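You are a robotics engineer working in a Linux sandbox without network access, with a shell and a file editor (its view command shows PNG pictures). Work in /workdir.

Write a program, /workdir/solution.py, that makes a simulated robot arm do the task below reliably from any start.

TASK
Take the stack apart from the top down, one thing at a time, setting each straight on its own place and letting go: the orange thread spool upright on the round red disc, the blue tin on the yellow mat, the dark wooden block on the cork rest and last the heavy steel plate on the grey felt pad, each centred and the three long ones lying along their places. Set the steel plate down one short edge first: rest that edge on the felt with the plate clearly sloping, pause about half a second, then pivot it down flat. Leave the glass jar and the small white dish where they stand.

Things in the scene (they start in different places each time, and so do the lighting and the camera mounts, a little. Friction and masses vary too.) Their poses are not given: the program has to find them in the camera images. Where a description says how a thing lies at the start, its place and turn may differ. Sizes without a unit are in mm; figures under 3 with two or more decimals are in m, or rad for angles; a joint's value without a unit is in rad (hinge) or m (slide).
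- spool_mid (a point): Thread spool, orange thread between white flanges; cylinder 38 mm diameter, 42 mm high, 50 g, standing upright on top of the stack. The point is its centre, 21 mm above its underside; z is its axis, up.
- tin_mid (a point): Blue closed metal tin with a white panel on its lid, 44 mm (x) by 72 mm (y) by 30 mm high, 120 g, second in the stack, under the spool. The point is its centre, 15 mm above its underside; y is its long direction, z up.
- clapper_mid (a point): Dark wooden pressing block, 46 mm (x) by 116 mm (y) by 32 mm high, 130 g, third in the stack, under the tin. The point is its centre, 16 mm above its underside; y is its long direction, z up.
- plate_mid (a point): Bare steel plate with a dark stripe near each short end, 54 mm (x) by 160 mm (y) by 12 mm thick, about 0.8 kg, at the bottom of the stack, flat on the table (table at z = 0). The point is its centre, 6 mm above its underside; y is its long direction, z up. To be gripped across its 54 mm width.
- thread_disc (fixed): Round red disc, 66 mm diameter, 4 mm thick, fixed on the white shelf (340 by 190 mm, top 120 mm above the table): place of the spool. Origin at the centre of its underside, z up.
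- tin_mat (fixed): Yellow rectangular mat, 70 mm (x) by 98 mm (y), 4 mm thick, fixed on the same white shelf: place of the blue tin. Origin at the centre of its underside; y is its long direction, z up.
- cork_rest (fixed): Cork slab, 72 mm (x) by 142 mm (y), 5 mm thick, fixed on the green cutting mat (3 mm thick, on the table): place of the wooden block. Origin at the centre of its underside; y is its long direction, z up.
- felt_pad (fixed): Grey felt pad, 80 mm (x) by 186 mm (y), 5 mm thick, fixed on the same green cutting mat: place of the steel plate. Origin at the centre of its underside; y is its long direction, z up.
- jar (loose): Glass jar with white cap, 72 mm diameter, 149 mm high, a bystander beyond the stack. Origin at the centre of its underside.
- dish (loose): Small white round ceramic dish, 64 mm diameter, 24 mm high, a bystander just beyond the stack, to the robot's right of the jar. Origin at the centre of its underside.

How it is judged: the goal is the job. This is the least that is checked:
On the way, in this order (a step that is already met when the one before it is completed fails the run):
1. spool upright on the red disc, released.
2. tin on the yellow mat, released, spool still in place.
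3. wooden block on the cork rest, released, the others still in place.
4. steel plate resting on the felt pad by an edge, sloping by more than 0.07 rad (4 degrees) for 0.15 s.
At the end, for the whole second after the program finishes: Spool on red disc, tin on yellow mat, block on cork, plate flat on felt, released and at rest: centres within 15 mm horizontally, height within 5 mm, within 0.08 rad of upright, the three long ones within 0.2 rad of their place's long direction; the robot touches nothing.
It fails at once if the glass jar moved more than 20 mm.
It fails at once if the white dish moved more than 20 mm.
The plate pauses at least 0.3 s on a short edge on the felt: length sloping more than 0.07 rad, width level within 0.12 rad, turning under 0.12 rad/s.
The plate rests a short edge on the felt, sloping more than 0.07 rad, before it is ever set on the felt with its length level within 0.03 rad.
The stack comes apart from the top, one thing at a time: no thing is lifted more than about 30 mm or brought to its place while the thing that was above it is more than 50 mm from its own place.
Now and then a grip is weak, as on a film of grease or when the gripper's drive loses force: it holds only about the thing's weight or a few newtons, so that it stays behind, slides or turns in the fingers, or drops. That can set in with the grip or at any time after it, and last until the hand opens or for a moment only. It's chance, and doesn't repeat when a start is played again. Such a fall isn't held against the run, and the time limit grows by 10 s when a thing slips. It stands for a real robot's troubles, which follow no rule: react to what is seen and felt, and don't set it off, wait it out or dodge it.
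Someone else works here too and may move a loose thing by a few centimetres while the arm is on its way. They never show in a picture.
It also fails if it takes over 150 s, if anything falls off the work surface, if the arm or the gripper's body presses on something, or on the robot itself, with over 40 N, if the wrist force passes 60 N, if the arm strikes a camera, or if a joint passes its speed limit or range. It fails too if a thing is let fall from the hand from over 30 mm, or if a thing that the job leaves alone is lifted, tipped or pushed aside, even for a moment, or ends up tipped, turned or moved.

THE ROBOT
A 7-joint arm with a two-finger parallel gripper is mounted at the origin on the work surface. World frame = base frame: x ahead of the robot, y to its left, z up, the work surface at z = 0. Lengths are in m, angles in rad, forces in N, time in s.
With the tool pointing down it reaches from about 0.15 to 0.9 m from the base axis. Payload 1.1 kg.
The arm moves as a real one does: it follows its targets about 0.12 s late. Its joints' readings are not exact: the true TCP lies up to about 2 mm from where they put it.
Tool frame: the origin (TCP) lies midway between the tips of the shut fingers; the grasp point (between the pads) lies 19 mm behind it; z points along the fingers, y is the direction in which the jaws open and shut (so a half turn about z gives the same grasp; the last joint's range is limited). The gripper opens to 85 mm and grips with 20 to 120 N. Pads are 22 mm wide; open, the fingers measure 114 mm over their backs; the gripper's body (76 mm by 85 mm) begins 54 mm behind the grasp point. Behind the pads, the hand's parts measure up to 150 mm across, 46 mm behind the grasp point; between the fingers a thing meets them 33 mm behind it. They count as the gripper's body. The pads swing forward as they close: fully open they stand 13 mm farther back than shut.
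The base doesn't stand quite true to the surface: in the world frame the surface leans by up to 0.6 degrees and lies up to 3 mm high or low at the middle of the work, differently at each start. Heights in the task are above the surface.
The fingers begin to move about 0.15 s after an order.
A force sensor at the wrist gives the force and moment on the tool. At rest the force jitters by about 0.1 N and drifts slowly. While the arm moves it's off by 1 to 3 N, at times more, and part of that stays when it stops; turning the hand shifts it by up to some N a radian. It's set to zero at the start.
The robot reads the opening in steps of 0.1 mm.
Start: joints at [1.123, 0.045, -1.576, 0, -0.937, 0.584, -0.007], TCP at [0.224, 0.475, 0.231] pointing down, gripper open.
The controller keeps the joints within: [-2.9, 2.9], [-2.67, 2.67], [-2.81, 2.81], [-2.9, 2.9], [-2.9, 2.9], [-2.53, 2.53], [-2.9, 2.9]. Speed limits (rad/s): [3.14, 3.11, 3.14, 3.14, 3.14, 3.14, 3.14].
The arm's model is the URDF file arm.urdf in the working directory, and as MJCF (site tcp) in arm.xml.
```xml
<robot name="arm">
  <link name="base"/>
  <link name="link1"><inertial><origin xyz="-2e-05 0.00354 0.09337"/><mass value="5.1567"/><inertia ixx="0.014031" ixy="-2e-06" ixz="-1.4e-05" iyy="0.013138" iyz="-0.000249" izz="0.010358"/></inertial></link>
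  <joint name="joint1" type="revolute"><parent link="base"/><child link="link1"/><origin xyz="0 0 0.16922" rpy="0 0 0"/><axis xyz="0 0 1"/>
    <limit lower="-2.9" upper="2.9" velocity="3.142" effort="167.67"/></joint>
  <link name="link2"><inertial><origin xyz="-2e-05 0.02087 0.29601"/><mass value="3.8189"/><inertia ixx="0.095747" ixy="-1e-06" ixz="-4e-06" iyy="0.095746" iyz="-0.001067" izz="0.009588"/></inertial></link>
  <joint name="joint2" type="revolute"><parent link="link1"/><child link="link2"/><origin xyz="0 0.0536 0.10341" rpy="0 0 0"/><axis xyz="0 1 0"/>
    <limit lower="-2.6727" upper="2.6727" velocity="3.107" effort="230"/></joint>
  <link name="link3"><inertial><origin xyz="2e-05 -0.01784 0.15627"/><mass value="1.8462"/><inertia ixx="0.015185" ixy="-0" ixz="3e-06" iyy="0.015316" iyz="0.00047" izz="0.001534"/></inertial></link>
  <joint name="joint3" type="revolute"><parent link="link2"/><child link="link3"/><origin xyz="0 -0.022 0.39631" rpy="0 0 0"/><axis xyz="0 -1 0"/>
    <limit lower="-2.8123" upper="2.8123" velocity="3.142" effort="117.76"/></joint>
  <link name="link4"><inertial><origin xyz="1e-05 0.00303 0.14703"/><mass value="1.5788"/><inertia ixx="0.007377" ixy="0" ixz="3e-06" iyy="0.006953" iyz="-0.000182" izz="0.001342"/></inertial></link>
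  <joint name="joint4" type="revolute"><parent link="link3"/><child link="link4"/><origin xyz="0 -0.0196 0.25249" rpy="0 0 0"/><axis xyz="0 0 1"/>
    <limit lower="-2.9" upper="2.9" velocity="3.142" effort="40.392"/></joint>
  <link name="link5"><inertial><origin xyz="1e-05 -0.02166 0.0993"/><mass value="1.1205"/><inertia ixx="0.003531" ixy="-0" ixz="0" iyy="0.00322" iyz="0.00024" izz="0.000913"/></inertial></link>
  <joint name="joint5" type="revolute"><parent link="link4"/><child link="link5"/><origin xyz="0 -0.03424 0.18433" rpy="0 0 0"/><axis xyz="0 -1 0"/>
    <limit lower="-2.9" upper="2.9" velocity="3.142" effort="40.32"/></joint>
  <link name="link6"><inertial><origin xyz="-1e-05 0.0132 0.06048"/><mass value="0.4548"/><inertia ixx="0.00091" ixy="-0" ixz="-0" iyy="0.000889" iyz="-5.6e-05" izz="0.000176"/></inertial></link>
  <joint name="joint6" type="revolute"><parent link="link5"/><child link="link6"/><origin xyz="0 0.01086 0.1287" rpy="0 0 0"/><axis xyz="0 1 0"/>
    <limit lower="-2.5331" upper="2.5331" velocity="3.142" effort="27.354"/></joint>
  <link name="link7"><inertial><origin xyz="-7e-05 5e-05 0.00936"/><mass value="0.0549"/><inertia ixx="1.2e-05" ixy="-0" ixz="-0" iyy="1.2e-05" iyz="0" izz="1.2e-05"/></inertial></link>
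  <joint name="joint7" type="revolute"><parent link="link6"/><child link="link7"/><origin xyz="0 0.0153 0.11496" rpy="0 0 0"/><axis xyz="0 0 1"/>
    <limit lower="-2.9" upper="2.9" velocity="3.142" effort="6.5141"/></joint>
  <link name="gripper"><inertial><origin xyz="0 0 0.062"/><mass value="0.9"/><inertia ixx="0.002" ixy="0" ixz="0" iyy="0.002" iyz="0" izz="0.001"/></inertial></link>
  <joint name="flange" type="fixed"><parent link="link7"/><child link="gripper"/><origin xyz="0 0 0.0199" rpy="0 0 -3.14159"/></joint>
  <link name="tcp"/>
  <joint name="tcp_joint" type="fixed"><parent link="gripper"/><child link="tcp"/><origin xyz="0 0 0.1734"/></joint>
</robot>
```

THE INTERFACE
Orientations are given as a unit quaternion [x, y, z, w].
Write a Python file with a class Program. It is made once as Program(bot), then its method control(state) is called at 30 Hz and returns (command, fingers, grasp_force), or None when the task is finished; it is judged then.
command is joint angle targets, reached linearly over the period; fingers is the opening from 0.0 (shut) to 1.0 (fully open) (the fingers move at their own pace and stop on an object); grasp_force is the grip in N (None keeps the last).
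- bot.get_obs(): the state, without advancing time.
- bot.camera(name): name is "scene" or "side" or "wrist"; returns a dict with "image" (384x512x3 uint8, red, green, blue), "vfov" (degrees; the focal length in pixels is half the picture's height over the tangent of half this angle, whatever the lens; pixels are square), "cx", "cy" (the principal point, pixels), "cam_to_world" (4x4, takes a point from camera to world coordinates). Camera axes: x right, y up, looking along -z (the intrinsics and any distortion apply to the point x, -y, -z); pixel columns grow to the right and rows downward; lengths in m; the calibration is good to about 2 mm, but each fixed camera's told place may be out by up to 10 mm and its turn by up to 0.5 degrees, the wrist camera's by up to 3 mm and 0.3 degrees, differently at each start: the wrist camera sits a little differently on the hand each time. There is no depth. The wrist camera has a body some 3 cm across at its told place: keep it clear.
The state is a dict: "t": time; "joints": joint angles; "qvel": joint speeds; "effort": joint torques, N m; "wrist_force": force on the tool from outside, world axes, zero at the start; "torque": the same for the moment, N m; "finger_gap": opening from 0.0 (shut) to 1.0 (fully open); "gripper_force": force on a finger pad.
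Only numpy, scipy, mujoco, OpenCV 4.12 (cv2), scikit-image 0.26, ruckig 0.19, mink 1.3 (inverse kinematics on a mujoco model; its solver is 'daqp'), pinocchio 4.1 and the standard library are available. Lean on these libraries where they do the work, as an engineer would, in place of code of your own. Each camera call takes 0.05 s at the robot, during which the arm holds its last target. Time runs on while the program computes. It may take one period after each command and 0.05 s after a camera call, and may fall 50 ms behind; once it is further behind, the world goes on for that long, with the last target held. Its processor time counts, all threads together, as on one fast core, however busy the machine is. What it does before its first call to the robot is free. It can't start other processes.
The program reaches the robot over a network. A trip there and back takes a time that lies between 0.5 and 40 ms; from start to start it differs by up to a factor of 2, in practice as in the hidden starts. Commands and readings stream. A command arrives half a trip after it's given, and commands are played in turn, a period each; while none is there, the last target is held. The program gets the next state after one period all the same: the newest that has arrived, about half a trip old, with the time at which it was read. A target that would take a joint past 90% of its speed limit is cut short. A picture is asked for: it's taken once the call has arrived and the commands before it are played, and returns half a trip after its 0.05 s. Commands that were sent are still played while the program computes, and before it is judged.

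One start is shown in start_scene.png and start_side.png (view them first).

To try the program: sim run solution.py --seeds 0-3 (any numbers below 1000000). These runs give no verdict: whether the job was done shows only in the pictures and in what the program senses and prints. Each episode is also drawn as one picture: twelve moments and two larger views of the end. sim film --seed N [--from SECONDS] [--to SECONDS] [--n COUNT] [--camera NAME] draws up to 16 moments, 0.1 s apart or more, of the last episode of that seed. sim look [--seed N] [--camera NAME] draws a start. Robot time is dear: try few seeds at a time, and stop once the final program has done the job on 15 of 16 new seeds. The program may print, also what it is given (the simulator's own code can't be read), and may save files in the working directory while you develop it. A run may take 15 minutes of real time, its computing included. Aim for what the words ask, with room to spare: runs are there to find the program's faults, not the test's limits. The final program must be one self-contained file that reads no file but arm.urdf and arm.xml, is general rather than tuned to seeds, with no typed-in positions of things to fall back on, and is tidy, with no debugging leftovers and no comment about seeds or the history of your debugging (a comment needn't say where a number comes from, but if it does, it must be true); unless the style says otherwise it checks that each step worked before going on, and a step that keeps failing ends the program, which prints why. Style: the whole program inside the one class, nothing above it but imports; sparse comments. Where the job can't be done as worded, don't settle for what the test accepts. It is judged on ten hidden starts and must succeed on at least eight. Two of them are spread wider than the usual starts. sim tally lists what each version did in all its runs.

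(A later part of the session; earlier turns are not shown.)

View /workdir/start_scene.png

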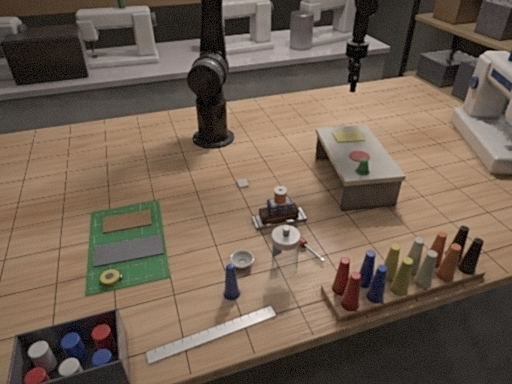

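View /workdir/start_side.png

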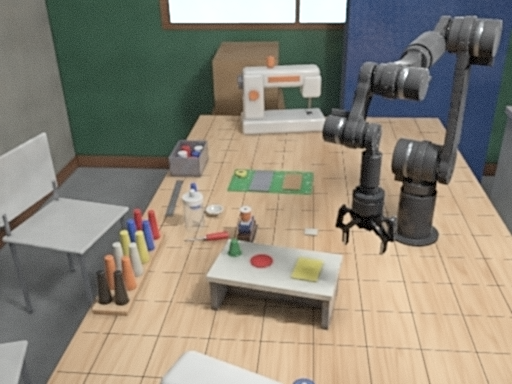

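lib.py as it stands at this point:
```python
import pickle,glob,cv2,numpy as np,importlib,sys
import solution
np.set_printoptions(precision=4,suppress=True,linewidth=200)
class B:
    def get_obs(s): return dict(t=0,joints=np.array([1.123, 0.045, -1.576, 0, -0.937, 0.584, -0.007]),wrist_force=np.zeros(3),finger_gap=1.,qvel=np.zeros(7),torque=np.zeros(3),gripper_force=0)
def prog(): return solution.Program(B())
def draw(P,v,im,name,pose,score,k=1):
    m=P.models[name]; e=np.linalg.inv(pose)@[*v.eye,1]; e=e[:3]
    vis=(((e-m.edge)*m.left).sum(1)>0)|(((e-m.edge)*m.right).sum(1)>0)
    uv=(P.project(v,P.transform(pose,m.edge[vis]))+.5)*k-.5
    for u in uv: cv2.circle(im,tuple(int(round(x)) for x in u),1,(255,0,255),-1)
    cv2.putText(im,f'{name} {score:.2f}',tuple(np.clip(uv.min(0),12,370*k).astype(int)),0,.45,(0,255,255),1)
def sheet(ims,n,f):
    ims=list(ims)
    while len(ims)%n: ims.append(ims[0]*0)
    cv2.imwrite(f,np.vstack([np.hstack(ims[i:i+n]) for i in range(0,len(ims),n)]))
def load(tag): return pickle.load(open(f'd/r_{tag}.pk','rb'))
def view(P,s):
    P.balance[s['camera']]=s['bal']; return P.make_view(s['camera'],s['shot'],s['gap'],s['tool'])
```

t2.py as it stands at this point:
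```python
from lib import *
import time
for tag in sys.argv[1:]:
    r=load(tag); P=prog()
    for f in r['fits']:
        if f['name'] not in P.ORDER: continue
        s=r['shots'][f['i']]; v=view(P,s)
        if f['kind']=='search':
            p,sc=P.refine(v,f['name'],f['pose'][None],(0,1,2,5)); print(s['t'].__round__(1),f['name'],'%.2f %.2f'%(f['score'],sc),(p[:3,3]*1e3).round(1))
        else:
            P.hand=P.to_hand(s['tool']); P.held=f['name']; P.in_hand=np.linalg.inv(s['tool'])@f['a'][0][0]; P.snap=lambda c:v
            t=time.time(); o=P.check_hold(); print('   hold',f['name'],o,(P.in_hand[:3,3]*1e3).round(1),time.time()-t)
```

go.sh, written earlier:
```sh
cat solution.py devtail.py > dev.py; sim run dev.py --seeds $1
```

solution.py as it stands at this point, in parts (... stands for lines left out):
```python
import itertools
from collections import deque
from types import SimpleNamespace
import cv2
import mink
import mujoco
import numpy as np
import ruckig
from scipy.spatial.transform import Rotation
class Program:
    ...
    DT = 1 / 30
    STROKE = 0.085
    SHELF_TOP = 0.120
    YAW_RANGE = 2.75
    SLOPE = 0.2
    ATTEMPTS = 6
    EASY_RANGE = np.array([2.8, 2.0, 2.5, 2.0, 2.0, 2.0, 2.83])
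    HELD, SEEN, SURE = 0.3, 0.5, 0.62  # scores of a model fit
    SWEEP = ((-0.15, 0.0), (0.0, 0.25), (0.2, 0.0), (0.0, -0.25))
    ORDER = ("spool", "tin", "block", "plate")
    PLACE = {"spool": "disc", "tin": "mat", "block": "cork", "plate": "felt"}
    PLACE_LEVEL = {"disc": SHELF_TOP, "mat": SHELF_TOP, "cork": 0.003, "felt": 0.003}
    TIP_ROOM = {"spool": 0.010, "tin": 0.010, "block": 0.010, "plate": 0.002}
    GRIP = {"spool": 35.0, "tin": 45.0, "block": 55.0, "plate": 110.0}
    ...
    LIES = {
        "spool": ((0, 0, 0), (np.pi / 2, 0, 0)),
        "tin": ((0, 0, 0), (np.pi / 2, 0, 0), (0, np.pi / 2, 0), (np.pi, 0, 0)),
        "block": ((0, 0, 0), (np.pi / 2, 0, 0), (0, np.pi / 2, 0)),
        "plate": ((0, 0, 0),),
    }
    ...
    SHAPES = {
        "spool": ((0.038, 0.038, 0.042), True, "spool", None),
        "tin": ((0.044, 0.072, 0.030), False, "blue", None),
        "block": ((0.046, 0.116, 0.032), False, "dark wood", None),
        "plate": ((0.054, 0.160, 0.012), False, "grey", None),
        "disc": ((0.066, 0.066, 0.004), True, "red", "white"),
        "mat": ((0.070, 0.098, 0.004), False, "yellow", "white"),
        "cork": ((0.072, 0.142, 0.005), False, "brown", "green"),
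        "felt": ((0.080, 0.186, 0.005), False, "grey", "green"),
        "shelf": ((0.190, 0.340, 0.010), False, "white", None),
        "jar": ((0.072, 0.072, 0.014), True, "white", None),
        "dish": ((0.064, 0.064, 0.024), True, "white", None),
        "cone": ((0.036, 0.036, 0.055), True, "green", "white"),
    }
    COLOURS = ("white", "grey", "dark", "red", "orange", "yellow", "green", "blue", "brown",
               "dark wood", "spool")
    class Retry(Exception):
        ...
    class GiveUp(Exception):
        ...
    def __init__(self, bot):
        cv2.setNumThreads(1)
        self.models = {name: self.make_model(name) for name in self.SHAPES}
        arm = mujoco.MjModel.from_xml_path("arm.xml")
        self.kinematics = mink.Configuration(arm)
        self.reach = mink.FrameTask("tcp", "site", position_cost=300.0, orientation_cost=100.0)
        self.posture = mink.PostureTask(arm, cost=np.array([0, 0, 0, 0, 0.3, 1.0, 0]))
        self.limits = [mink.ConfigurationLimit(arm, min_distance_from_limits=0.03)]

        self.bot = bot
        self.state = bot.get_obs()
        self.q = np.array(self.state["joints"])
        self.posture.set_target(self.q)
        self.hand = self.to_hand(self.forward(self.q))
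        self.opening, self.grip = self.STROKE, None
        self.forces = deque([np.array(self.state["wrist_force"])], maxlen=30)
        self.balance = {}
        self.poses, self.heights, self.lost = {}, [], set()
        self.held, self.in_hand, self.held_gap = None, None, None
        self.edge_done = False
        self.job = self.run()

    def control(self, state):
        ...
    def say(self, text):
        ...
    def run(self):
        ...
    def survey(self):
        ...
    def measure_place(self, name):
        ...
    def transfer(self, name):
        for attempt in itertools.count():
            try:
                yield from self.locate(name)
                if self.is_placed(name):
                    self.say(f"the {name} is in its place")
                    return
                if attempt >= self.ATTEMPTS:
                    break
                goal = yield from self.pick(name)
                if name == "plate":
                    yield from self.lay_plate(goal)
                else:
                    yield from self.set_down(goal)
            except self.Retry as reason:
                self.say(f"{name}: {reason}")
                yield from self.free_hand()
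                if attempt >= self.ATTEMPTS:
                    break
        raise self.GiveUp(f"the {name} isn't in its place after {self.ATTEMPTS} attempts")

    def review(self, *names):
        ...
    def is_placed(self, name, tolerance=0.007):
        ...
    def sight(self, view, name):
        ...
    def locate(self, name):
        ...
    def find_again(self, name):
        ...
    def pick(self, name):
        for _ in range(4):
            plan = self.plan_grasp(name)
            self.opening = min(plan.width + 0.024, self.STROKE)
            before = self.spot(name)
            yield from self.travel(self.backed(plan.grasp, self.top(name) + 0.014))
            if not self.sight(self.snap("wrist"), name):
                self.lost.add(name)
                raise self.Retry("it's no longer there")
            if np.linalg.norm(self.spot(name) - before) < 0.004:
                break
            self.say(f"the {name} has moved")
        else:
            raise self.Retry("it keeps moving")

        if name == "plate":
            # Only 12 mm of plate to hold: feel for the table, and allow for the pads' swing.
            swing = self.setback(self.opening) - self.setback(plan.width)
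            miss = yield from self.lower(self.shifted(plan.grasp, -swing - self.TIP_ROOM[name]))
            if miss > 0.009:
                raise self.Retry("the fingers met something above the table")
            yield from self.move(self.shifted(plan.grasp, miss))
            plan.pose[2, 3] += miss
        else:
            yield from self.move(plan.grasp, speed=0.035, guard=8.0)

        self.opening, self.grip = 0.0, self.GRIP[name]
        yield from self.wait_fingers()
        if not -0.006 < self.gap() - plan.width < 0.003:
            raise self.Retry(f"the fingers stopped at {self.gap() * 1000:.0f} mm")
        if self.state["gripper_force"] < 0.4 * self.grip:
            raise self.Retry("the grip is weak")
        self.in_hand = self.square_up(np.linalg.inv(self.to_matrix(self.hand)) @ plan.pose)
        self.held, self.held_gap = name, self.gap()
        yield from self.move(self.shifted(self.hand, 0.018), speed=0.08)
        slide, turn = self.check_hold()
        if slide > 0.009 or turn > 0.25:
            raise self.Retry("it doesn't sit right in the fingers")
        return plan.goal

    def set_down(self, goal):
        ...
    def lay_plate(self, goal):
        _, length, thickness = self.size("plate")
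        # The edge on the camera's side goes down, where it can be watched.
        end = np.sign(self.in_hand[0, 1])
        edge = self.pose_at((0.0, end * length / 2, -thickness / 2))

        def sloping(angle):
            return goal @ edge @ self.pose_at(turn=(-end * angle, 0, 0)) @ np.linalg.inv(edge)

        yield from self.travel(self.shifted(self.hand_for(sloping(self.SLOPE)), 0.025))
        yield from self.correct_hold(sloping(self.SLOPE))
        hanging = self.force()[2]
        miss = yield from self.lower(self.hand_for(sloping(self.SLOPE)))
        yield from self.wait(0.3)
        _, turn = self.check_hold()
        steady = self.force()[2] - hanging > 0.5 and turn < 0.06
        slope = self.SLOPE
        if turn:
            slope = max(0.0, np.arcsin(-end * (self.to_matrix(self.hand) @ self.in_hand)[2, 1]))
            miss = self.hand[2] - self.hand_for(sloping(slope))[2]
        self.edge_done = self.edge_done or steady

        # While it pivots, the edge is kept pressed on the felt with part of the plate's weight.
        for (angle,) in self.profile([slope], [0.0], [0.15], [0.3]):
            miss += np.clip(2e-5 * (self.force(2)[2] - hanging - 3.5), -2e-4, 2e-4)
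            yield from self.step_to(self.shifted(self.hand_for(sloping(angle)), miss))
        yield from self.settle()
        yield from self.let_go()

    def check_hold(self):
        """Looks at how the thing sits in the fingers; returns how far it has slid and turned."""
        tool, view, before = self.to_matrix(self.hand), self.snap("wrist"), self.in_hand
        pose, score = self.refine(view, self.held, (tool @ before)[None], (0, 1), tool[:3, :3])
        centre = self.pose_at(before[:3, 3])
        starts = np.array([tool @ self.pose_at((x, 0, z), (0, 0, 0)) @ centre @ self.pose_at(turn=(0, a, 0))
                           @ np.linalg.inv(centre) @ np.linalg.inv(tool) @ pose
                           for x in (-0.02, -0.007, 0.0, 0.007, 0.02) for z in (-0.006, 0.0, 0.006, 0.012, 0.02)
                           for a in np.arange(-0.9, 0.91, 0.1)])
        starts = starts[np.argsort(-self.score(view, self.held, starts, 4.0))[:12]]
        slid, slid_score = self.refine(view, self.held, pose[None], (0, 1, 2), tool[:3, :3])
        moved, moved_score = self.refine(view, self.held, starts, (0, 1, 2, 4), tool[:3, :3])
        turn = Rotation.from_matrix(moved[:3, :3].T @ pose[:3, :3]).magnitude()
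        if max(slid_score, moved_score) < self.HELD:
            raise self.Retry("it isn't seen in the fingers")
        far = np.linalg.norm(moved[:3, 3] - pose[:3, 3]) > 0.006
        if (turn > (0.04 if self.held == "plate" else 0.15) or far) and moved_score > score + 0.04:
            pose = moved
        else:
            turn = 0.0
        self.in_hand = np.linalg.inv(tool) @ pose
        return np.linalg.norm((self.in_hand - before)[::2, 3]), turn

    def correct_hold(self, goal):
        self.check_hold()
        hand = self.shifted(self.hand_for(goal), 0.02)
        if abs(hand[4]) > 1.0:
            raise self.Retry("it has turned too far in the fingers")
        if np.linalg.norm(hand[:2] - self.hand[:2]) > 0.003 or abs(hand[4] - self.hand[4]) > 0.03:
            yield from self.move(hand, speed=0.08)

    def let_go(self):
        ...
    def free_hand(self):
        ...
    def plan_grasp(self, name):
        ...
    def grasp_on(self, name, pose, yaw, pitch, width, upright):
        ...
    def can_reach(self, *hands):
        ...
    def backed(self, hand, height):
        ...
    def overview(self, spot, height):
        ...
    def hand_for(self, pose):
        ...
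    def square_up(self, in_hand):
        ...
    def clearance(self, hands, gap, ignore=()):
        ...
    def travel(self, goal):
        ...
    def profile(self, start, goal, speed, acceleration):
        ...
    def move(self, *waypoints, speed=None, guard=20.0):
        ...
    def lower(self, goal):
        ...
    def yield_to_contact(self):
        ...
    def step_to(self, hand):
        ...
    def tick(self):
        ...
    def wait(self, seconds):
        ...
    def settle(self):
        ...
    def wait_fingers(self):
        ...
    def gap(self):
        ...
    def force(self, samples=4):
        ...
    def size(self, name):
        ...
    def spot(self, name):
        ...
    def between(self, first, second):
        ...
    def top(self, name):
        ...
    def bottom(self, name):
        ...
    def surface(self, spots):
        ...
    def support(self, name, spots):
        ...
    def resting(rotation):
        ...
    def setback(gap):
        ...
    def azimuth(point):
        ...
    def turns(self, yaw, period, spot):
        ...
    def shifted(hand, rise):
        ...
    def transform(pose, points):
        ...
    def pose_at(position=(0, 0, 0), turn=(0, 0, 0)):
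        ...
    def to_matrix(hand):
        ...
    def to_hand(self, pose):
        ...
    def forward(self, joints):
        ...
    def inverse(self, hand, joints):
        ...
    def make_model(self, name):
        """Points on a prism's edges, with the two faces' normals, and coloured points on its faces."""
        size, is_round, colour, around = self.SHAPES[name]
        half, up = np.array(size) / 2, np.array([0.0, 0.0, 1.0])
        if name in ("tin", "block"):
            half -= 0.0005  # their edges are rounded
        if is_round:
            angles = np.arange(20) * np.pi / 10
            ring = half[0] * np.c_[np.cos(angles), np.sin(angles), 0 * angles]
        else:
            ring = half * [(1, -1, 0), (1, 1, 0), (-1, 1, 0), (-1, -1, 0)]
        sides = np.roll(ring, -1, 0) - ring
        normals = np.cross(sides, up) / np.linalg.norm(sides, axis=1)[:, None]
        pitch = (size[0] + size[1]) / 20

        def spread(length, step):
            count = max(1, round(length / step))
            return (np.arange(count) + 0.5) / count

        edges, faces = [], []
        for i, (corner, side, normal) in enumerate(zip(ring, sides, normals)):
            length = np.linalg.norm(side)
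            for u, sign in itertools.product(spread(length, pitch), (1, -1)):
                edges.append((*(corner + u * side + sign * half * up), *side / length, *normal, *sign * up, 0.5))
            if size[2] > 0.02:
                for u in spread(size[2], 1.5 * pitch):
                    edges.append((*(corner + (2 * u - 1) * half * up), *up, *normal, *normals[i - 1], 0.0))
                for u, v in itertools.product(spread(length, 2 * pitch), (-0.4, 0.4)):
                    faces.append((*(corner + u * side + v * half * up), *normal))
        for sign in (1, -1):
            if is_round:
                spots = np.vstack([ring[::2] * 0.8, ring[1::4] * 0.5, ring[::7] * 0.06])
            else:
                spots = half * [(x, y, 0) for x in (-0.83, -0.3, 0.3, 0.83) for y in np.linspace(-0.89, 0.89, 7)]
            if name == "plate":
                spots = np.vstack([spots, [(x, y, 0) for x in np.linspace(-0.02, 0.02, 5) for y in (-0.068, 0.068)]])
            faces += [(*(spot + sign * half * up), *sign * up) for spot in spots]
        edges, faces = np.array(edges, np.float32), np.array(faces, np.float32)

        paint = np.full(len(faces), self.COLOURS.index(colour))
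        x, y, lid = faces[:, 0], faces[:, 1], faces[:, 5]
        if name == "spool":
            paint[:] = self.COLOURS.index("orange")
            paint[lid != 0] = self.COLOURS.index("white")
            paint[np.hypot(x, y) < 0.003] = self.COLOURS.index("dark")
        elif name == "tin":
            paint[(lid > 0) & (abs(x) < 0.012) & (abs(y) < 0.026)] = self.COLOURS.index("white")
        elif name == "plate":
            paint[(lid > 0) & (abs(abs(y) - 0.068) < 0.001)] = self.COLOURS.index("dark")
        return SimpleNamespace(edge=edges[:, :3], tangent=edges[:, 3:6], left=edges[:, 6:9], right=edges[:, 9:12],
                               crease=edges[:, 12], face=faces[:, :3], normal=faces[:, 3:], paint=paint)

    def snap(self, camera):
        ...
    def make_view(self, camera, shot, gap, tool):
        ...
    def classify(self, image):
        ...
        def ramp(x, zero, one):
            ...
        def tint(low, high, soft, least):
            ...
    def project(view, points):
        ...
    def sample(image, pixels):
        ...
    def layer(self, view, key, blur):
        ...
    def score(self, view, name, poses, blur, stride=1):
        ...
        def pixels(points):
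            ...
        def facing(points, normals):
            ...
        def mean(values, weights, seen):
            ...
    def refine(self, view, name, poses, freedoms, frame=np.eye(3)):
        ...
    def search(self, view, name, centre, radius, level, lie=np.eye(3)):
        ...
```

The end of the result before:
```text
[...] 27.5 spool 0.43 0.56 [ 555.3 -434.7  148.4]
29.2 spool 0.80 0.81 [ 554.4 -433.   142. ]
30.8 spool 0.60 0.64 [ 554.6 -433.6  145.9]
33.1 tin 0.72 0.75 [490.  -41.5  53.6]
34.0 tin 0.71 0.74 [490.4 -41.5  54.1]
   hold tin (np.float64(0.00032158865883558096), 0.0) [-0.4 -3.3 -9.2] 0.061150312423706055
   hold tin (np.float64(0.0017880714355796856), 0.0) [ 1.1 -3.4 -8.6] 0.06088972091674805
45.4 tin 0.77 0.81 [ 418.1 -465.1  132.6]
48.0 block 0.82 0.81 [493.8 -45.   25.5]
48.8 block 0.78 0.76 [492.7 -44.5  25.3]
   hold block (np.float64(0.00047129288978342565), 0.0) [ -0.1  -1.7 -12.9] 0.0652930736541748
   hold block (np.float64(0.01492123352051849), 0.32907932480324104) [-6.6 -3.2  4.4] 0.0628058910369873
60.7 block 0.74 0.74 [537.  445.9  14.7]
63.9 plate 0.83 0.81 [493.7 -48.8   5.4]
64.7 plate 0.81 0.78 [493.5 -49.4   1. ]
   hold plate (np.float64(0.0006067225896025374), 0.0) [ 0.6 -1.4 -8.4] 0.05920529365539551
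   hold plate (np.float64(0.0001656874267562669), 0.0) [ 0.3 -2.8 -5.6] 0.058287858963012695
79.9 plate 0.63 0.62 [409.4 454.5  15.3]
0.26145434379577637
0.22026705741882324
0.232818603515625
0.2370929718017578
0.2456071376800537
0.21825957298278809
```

```bash
cd /workdir; python - <<'E'
s=open('solution.py').read()
a=s.index("    def check_hold"); b=s.index("    def correct_hold")
s=s[:a]+'''    def note_hold(self):
        """Measures where along its length a thing was taken, and keeps the picture for comparison."""
        tool, view = self.to_matrix(self.hand), self.snap("wrist")
        starts = np.array([tool @ self.pose_at((x, 0, 0)) @ self.in_hand for x in np.arange(-0.032, 0.033, 0.004)])
        pose, score = self.refine(view, self.held, (tool @ self.in_hand)[None], (0, 1), tool[:3, :3])
        if self.refine(view, self.held, starts, (0, 1), tool[:3, :3])[1] > score + 0.1 or score < self.HELD:
            raise self.Retry("it isn't centred in the fingers")
        self.in_hand, self.hold_view = np.linalg.inv(tool) @ pose, view

    def check_hold(self):
        """Looks at how the thing sits in the fingers; returns how far it has slid and turned."""
        tool, view, before = self.to_matrix(self.hand), self.snap("wrist"), self.in_hand
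        if self.looks_unmoved(view, tool @ before):
            return 0.0, 0.0
        centre = self.pose_at(before[:3, 3])
        starts = np.array([tool @ self.pose_at((x, 0, z)) @ centre @ self.pose_at(turn=(0, a, 0)) @ np.linalg.inv(centre) @ before
                           for x in np.arange(-0.012, 0.013, 0.004) for z in np.arange(-0.004, 0.025, 0.004)
                           for a in np.arange(-0.9, 0.91, 0.1)])
        starts = starts[np.argsort(-self.score(view, self.held, starts, 4.0))[:12]]
        slides = np.array([tool @ self.pose_at((0, 0, z)) @ before for z in np.arange(0.0, 0.025, 0.004)])
        pose, score = self.refine(view, self.held, slides, (0, 2), tool[:3, :3])
        turned, turned_score = self.refine(view, self.held, starts, (0, 2, 4), tool[:3, :3])
        if max(score, turned_score) < self.HELD:
            raise self.Retry("it isn't seen in the fingers")
        if turned_score > score + 0.03:
            pose = turned
        self.in_hand, self.hold_view = np.linalg.inv(tool) @ pose, view
        turn = Rotation.from_matrix(before[:3, :3].T @ self.in_hand[:3, :3]).magnitude()
        return np.linalg.norm((self.in_hand - before)[:3, 3]), turn

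    def looks_unmoved(self, view, pose):
        """Whether the held thing's edges and texture still line up with the picture kept of it."""
        mask = np.zeros_like(view.free)
        outline = cv2.convexHull(self.project(view, self.transform(pose, self.models[self.held].edge)).astype(np.int32))
        mask = cv2.erode(cv2.fillConvexPoly(mask, outline, 1.0), np.ones((5, 5))) * view.free

        def slopes(v):
            shade = self.layer(v, "lab", 1.8)[..., 0]
            slope = np.dstack([cv2.Sobel(shade, cv2.CV_32F, 1, 0), cv2.Sobel(shade, cv2.CV_32F, 0, 1)])
            return slope / (np.linalg.norm(slope, axis=-1, keepdims=True) + 12)

        then, now = slopes(self.hold_view) * mask[..., None], slopes(view)
        shifts = range(-24, 25, 2)
        # A slide or a turn in the fingers shows as a shift up or down the picture.
        match = np.array([(then[..., 1] * np.roll(now[..., 1], shift, 0)).sum() for shift in shifts])
        alike = (then * now).sum() / np.sqrt((then ** 2).sum() * (mask[..., None] * now ** 2).sum() + 1e-6)
        self.dbg = (round(float(alike),2), shifts[match.argmax()], round(float(match[12]/match.max()),2))
        return alike > 0.25 and abs(shifts[match.argmax()]) <= 2

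'''+s[b:]
s=s.replace('''        self.held, self.held_gap = name, self.gap()
''','''        self.held, self.held_gap = name, self.gap()
        self.note_hold()
''')
s=s.replace("self.held, self.in_hand, self.held_gap = None, None, None","self.held = self.in_hand = self.held_gap = self.hold_view = None")
s=s.replace('''        if name in ("tin", "block"):
            half -= 0.0005  # their edges are rounded
''','''        half -= {"tin": 0.001, "block": 0.0008}.get(name, 0.0)  # rounded edges look smaller
''')
s=s.replace('''        steady = self.force()[2] - hanging > 0.5 and turn < 0.06
        slope = self.SLOPE
        if turn:''','''        steady = self.force()[2] - hanging > 0.5 and turn < 0.05
        slope = self.SLOPE
        if turn > 0.03:''')
open('solution.py','w').write(s)
s=open('devtail.py').read()
s=s.replace("    def say(","""    def check_hold(s):
        r=super().check_hold(); s.msgs.append((s.state['t'],f'hold {s.dbg} {r}'))
        if r[0] or r[1]: s.say(f'hold {s.held} {s.dbg} slid {r[0]*1e3:.1f} turn {r[1]:.2f}')
        return r
    def lower(s,g):
        r=yield from super().lower(g); s.msgs.append((s.state['t'],f'lower miss {r*1e3:.1f}')); return r
    def is_placed(s,n,*a):
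        r=super().is_placed(n,*a); d=(s.spot(n)-s.spot(s.PLACE[n]))*1e3
        if np.linalg.norm(d)<40: s.msgs.append((s.state['t'],f'placed? {n} {r} off {d.round(1)} ang {s.poses[n][:3,1]@s.poses[s.PLACE[n]][:3,0]:.3f}'))
        return r
    def say(""",1)
open('devtail.py','w').write(s)
E
cat > t2.py <<'E'
from lib import *
for tag in sys.argv[1:]:
    r=load(tag); P=prog(); prev=None
    for f in r['fits']:
        if f['kind']!='refine': continue
        s=r['shots'][f['i']]; v=view(P,s); P.held=f['name']
        if prev and prev[0]==f['name']:
            P.hold_view=prev[1]; print(f['name'],P.looks_unmoved(v,s['tool']@prev[2]),P.dbg)
        prev=f['name'],v,np.linalg.inv(s['tool'])@f['pose']
E
python t2.py 13149 23899
cat >> show.py <<'E'
for t,m in r['msgs']:
    if t0<=t<=t1: print('%.1f'%t,m)
E
cat > msgs.py <<'E'
from lib import *
for tag in sys.argv[1:]:
    r=load(tag); print('==',tag)
    print('; '.join('%.0f %s'%(t,m) for t,m in r['msgs'] if 'in its place' not in m))
E
```

```text
spool True (0.38, 2, 0.92)
tin True (0.78, 0, 1.0)
spool True (0.58, 0, 1.0)
tin True (0.64, 0, 1.0)
block False (0.22, 0, 1.0)
plate True (0.5, 0, 1.0)
```

```bash
cd /workdir; sed -i 's/alike > 0.25/alike > 0.15/' solution.py; sh go.sh 0,2,3,4 || true
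```

```text
seed 0: ran (116.1 s, 2.6 s of it while the program computed)
  peaks (forces smoothed over 0.04 s; joint_speed as a share of its limit): {'wrist_N': 21.62, 'joint_speed': 0.46}
  printed:
    tag 13149
    [ 24.9 s] the spool is in its place
    [ 37.2 s] the tin is in its place
    [ 44.4 s] block: the hand ran into something
    [ 55.8 s] block: the hand ran into something
    [ 68.2 s] block: the hand ran into something
    [ 80.6 s] block: the hand ran into something
    [ 93.1 s] block: the hand ran into something
    [105.4 s] block: the hand ran into something
    [114.6 s] giving up: the block isn't in its place after 6 attempts
seed 2: ran (143.95 s, 1.4 s of it while the program computed)
  peaks (forces smoothed over 0.04 s; joint_speed as a share of its limit): {'wrist_N': 14.07, 'joint_speed': 0.52}
  printed:
    tag 29625
    [ 26.0 s] the spool is in its place
    [ 37.8 s] the tin is in its place
    [ 53.3 s] the block is in its place
    [ 85.3 s] the plate has moved
    [103.0 s] the plate has moved
    [103.7 s] the plate has moved
    [104.3 s] the plate has moved
    [106.5 s] the plate has moved
    [106.5 s] plate: it keeps moving
    [111.1 s] the plate has moved
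    [137.0 s] the plate is in its place
    [142.4 s] done
seed 3: ran (104.88 s, 1.88 s of it while the program computed)
  peaks (forces smoothed over 0.04 s; joint_speed as a share of its limit): {'wrist_N': 20.47, 'joint_speed': 0.43}
  printed:
    tag 23597
    [ 24.9 s] the spool is in its place
    [ 37.0 s] the tin is in its place
    [ 47.2 s] hold block (0.11, 0, 1.0) slid 18.4 turn 0.05
    [ 55.2 s] block: the hand ran into something
    [ 65.5 s] block: the hand ran into something
    [ 75.8 s] block: the hand ran into something
    [ 86.0 s] block: the hand ran into something
    [ 96.4 s] block: the hand ran into something
    [103.4 s] giving up: the block isn't in its place after 6 attempts
seed 4: ran (146.79 s, 1.67 s of it while the program computed)
  peaks (forces smoothed over 0.04 s; joint_speed as a share of its limit): {'wrist_N': 26.38, 'joint_speed': 0.45}
  printed:
    tag 33412
    [ 24.9 s] the spool is in its place
    [ 30.3 s] hold tin (0.2, 16, 0.2) slid 17.8 turn 0.00
    [ 30.3 s] tin: it doesn't sit right in the fingers
    [ 50.6 s] the tin is in its place
    [ 55.1 s] the block has moved
    [ 64.4 s] the block is in its place
    [ 80.6 s] the plate is in its place
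    [112.6 s] the plate has moved
    [139.7 s] the plate is in its place
    [145.3 s] done
seed 0 drawn, picture: /workdir/pics/film_16_0.png
seed 2 drawn, picture: /workdir/pics/film_16_2.png
seed 3 drawn, picture: /workdir/pics/film_16_3.png
seed 4 drawn, picture: /workdir/pics/film_16_4.png
4 run
```

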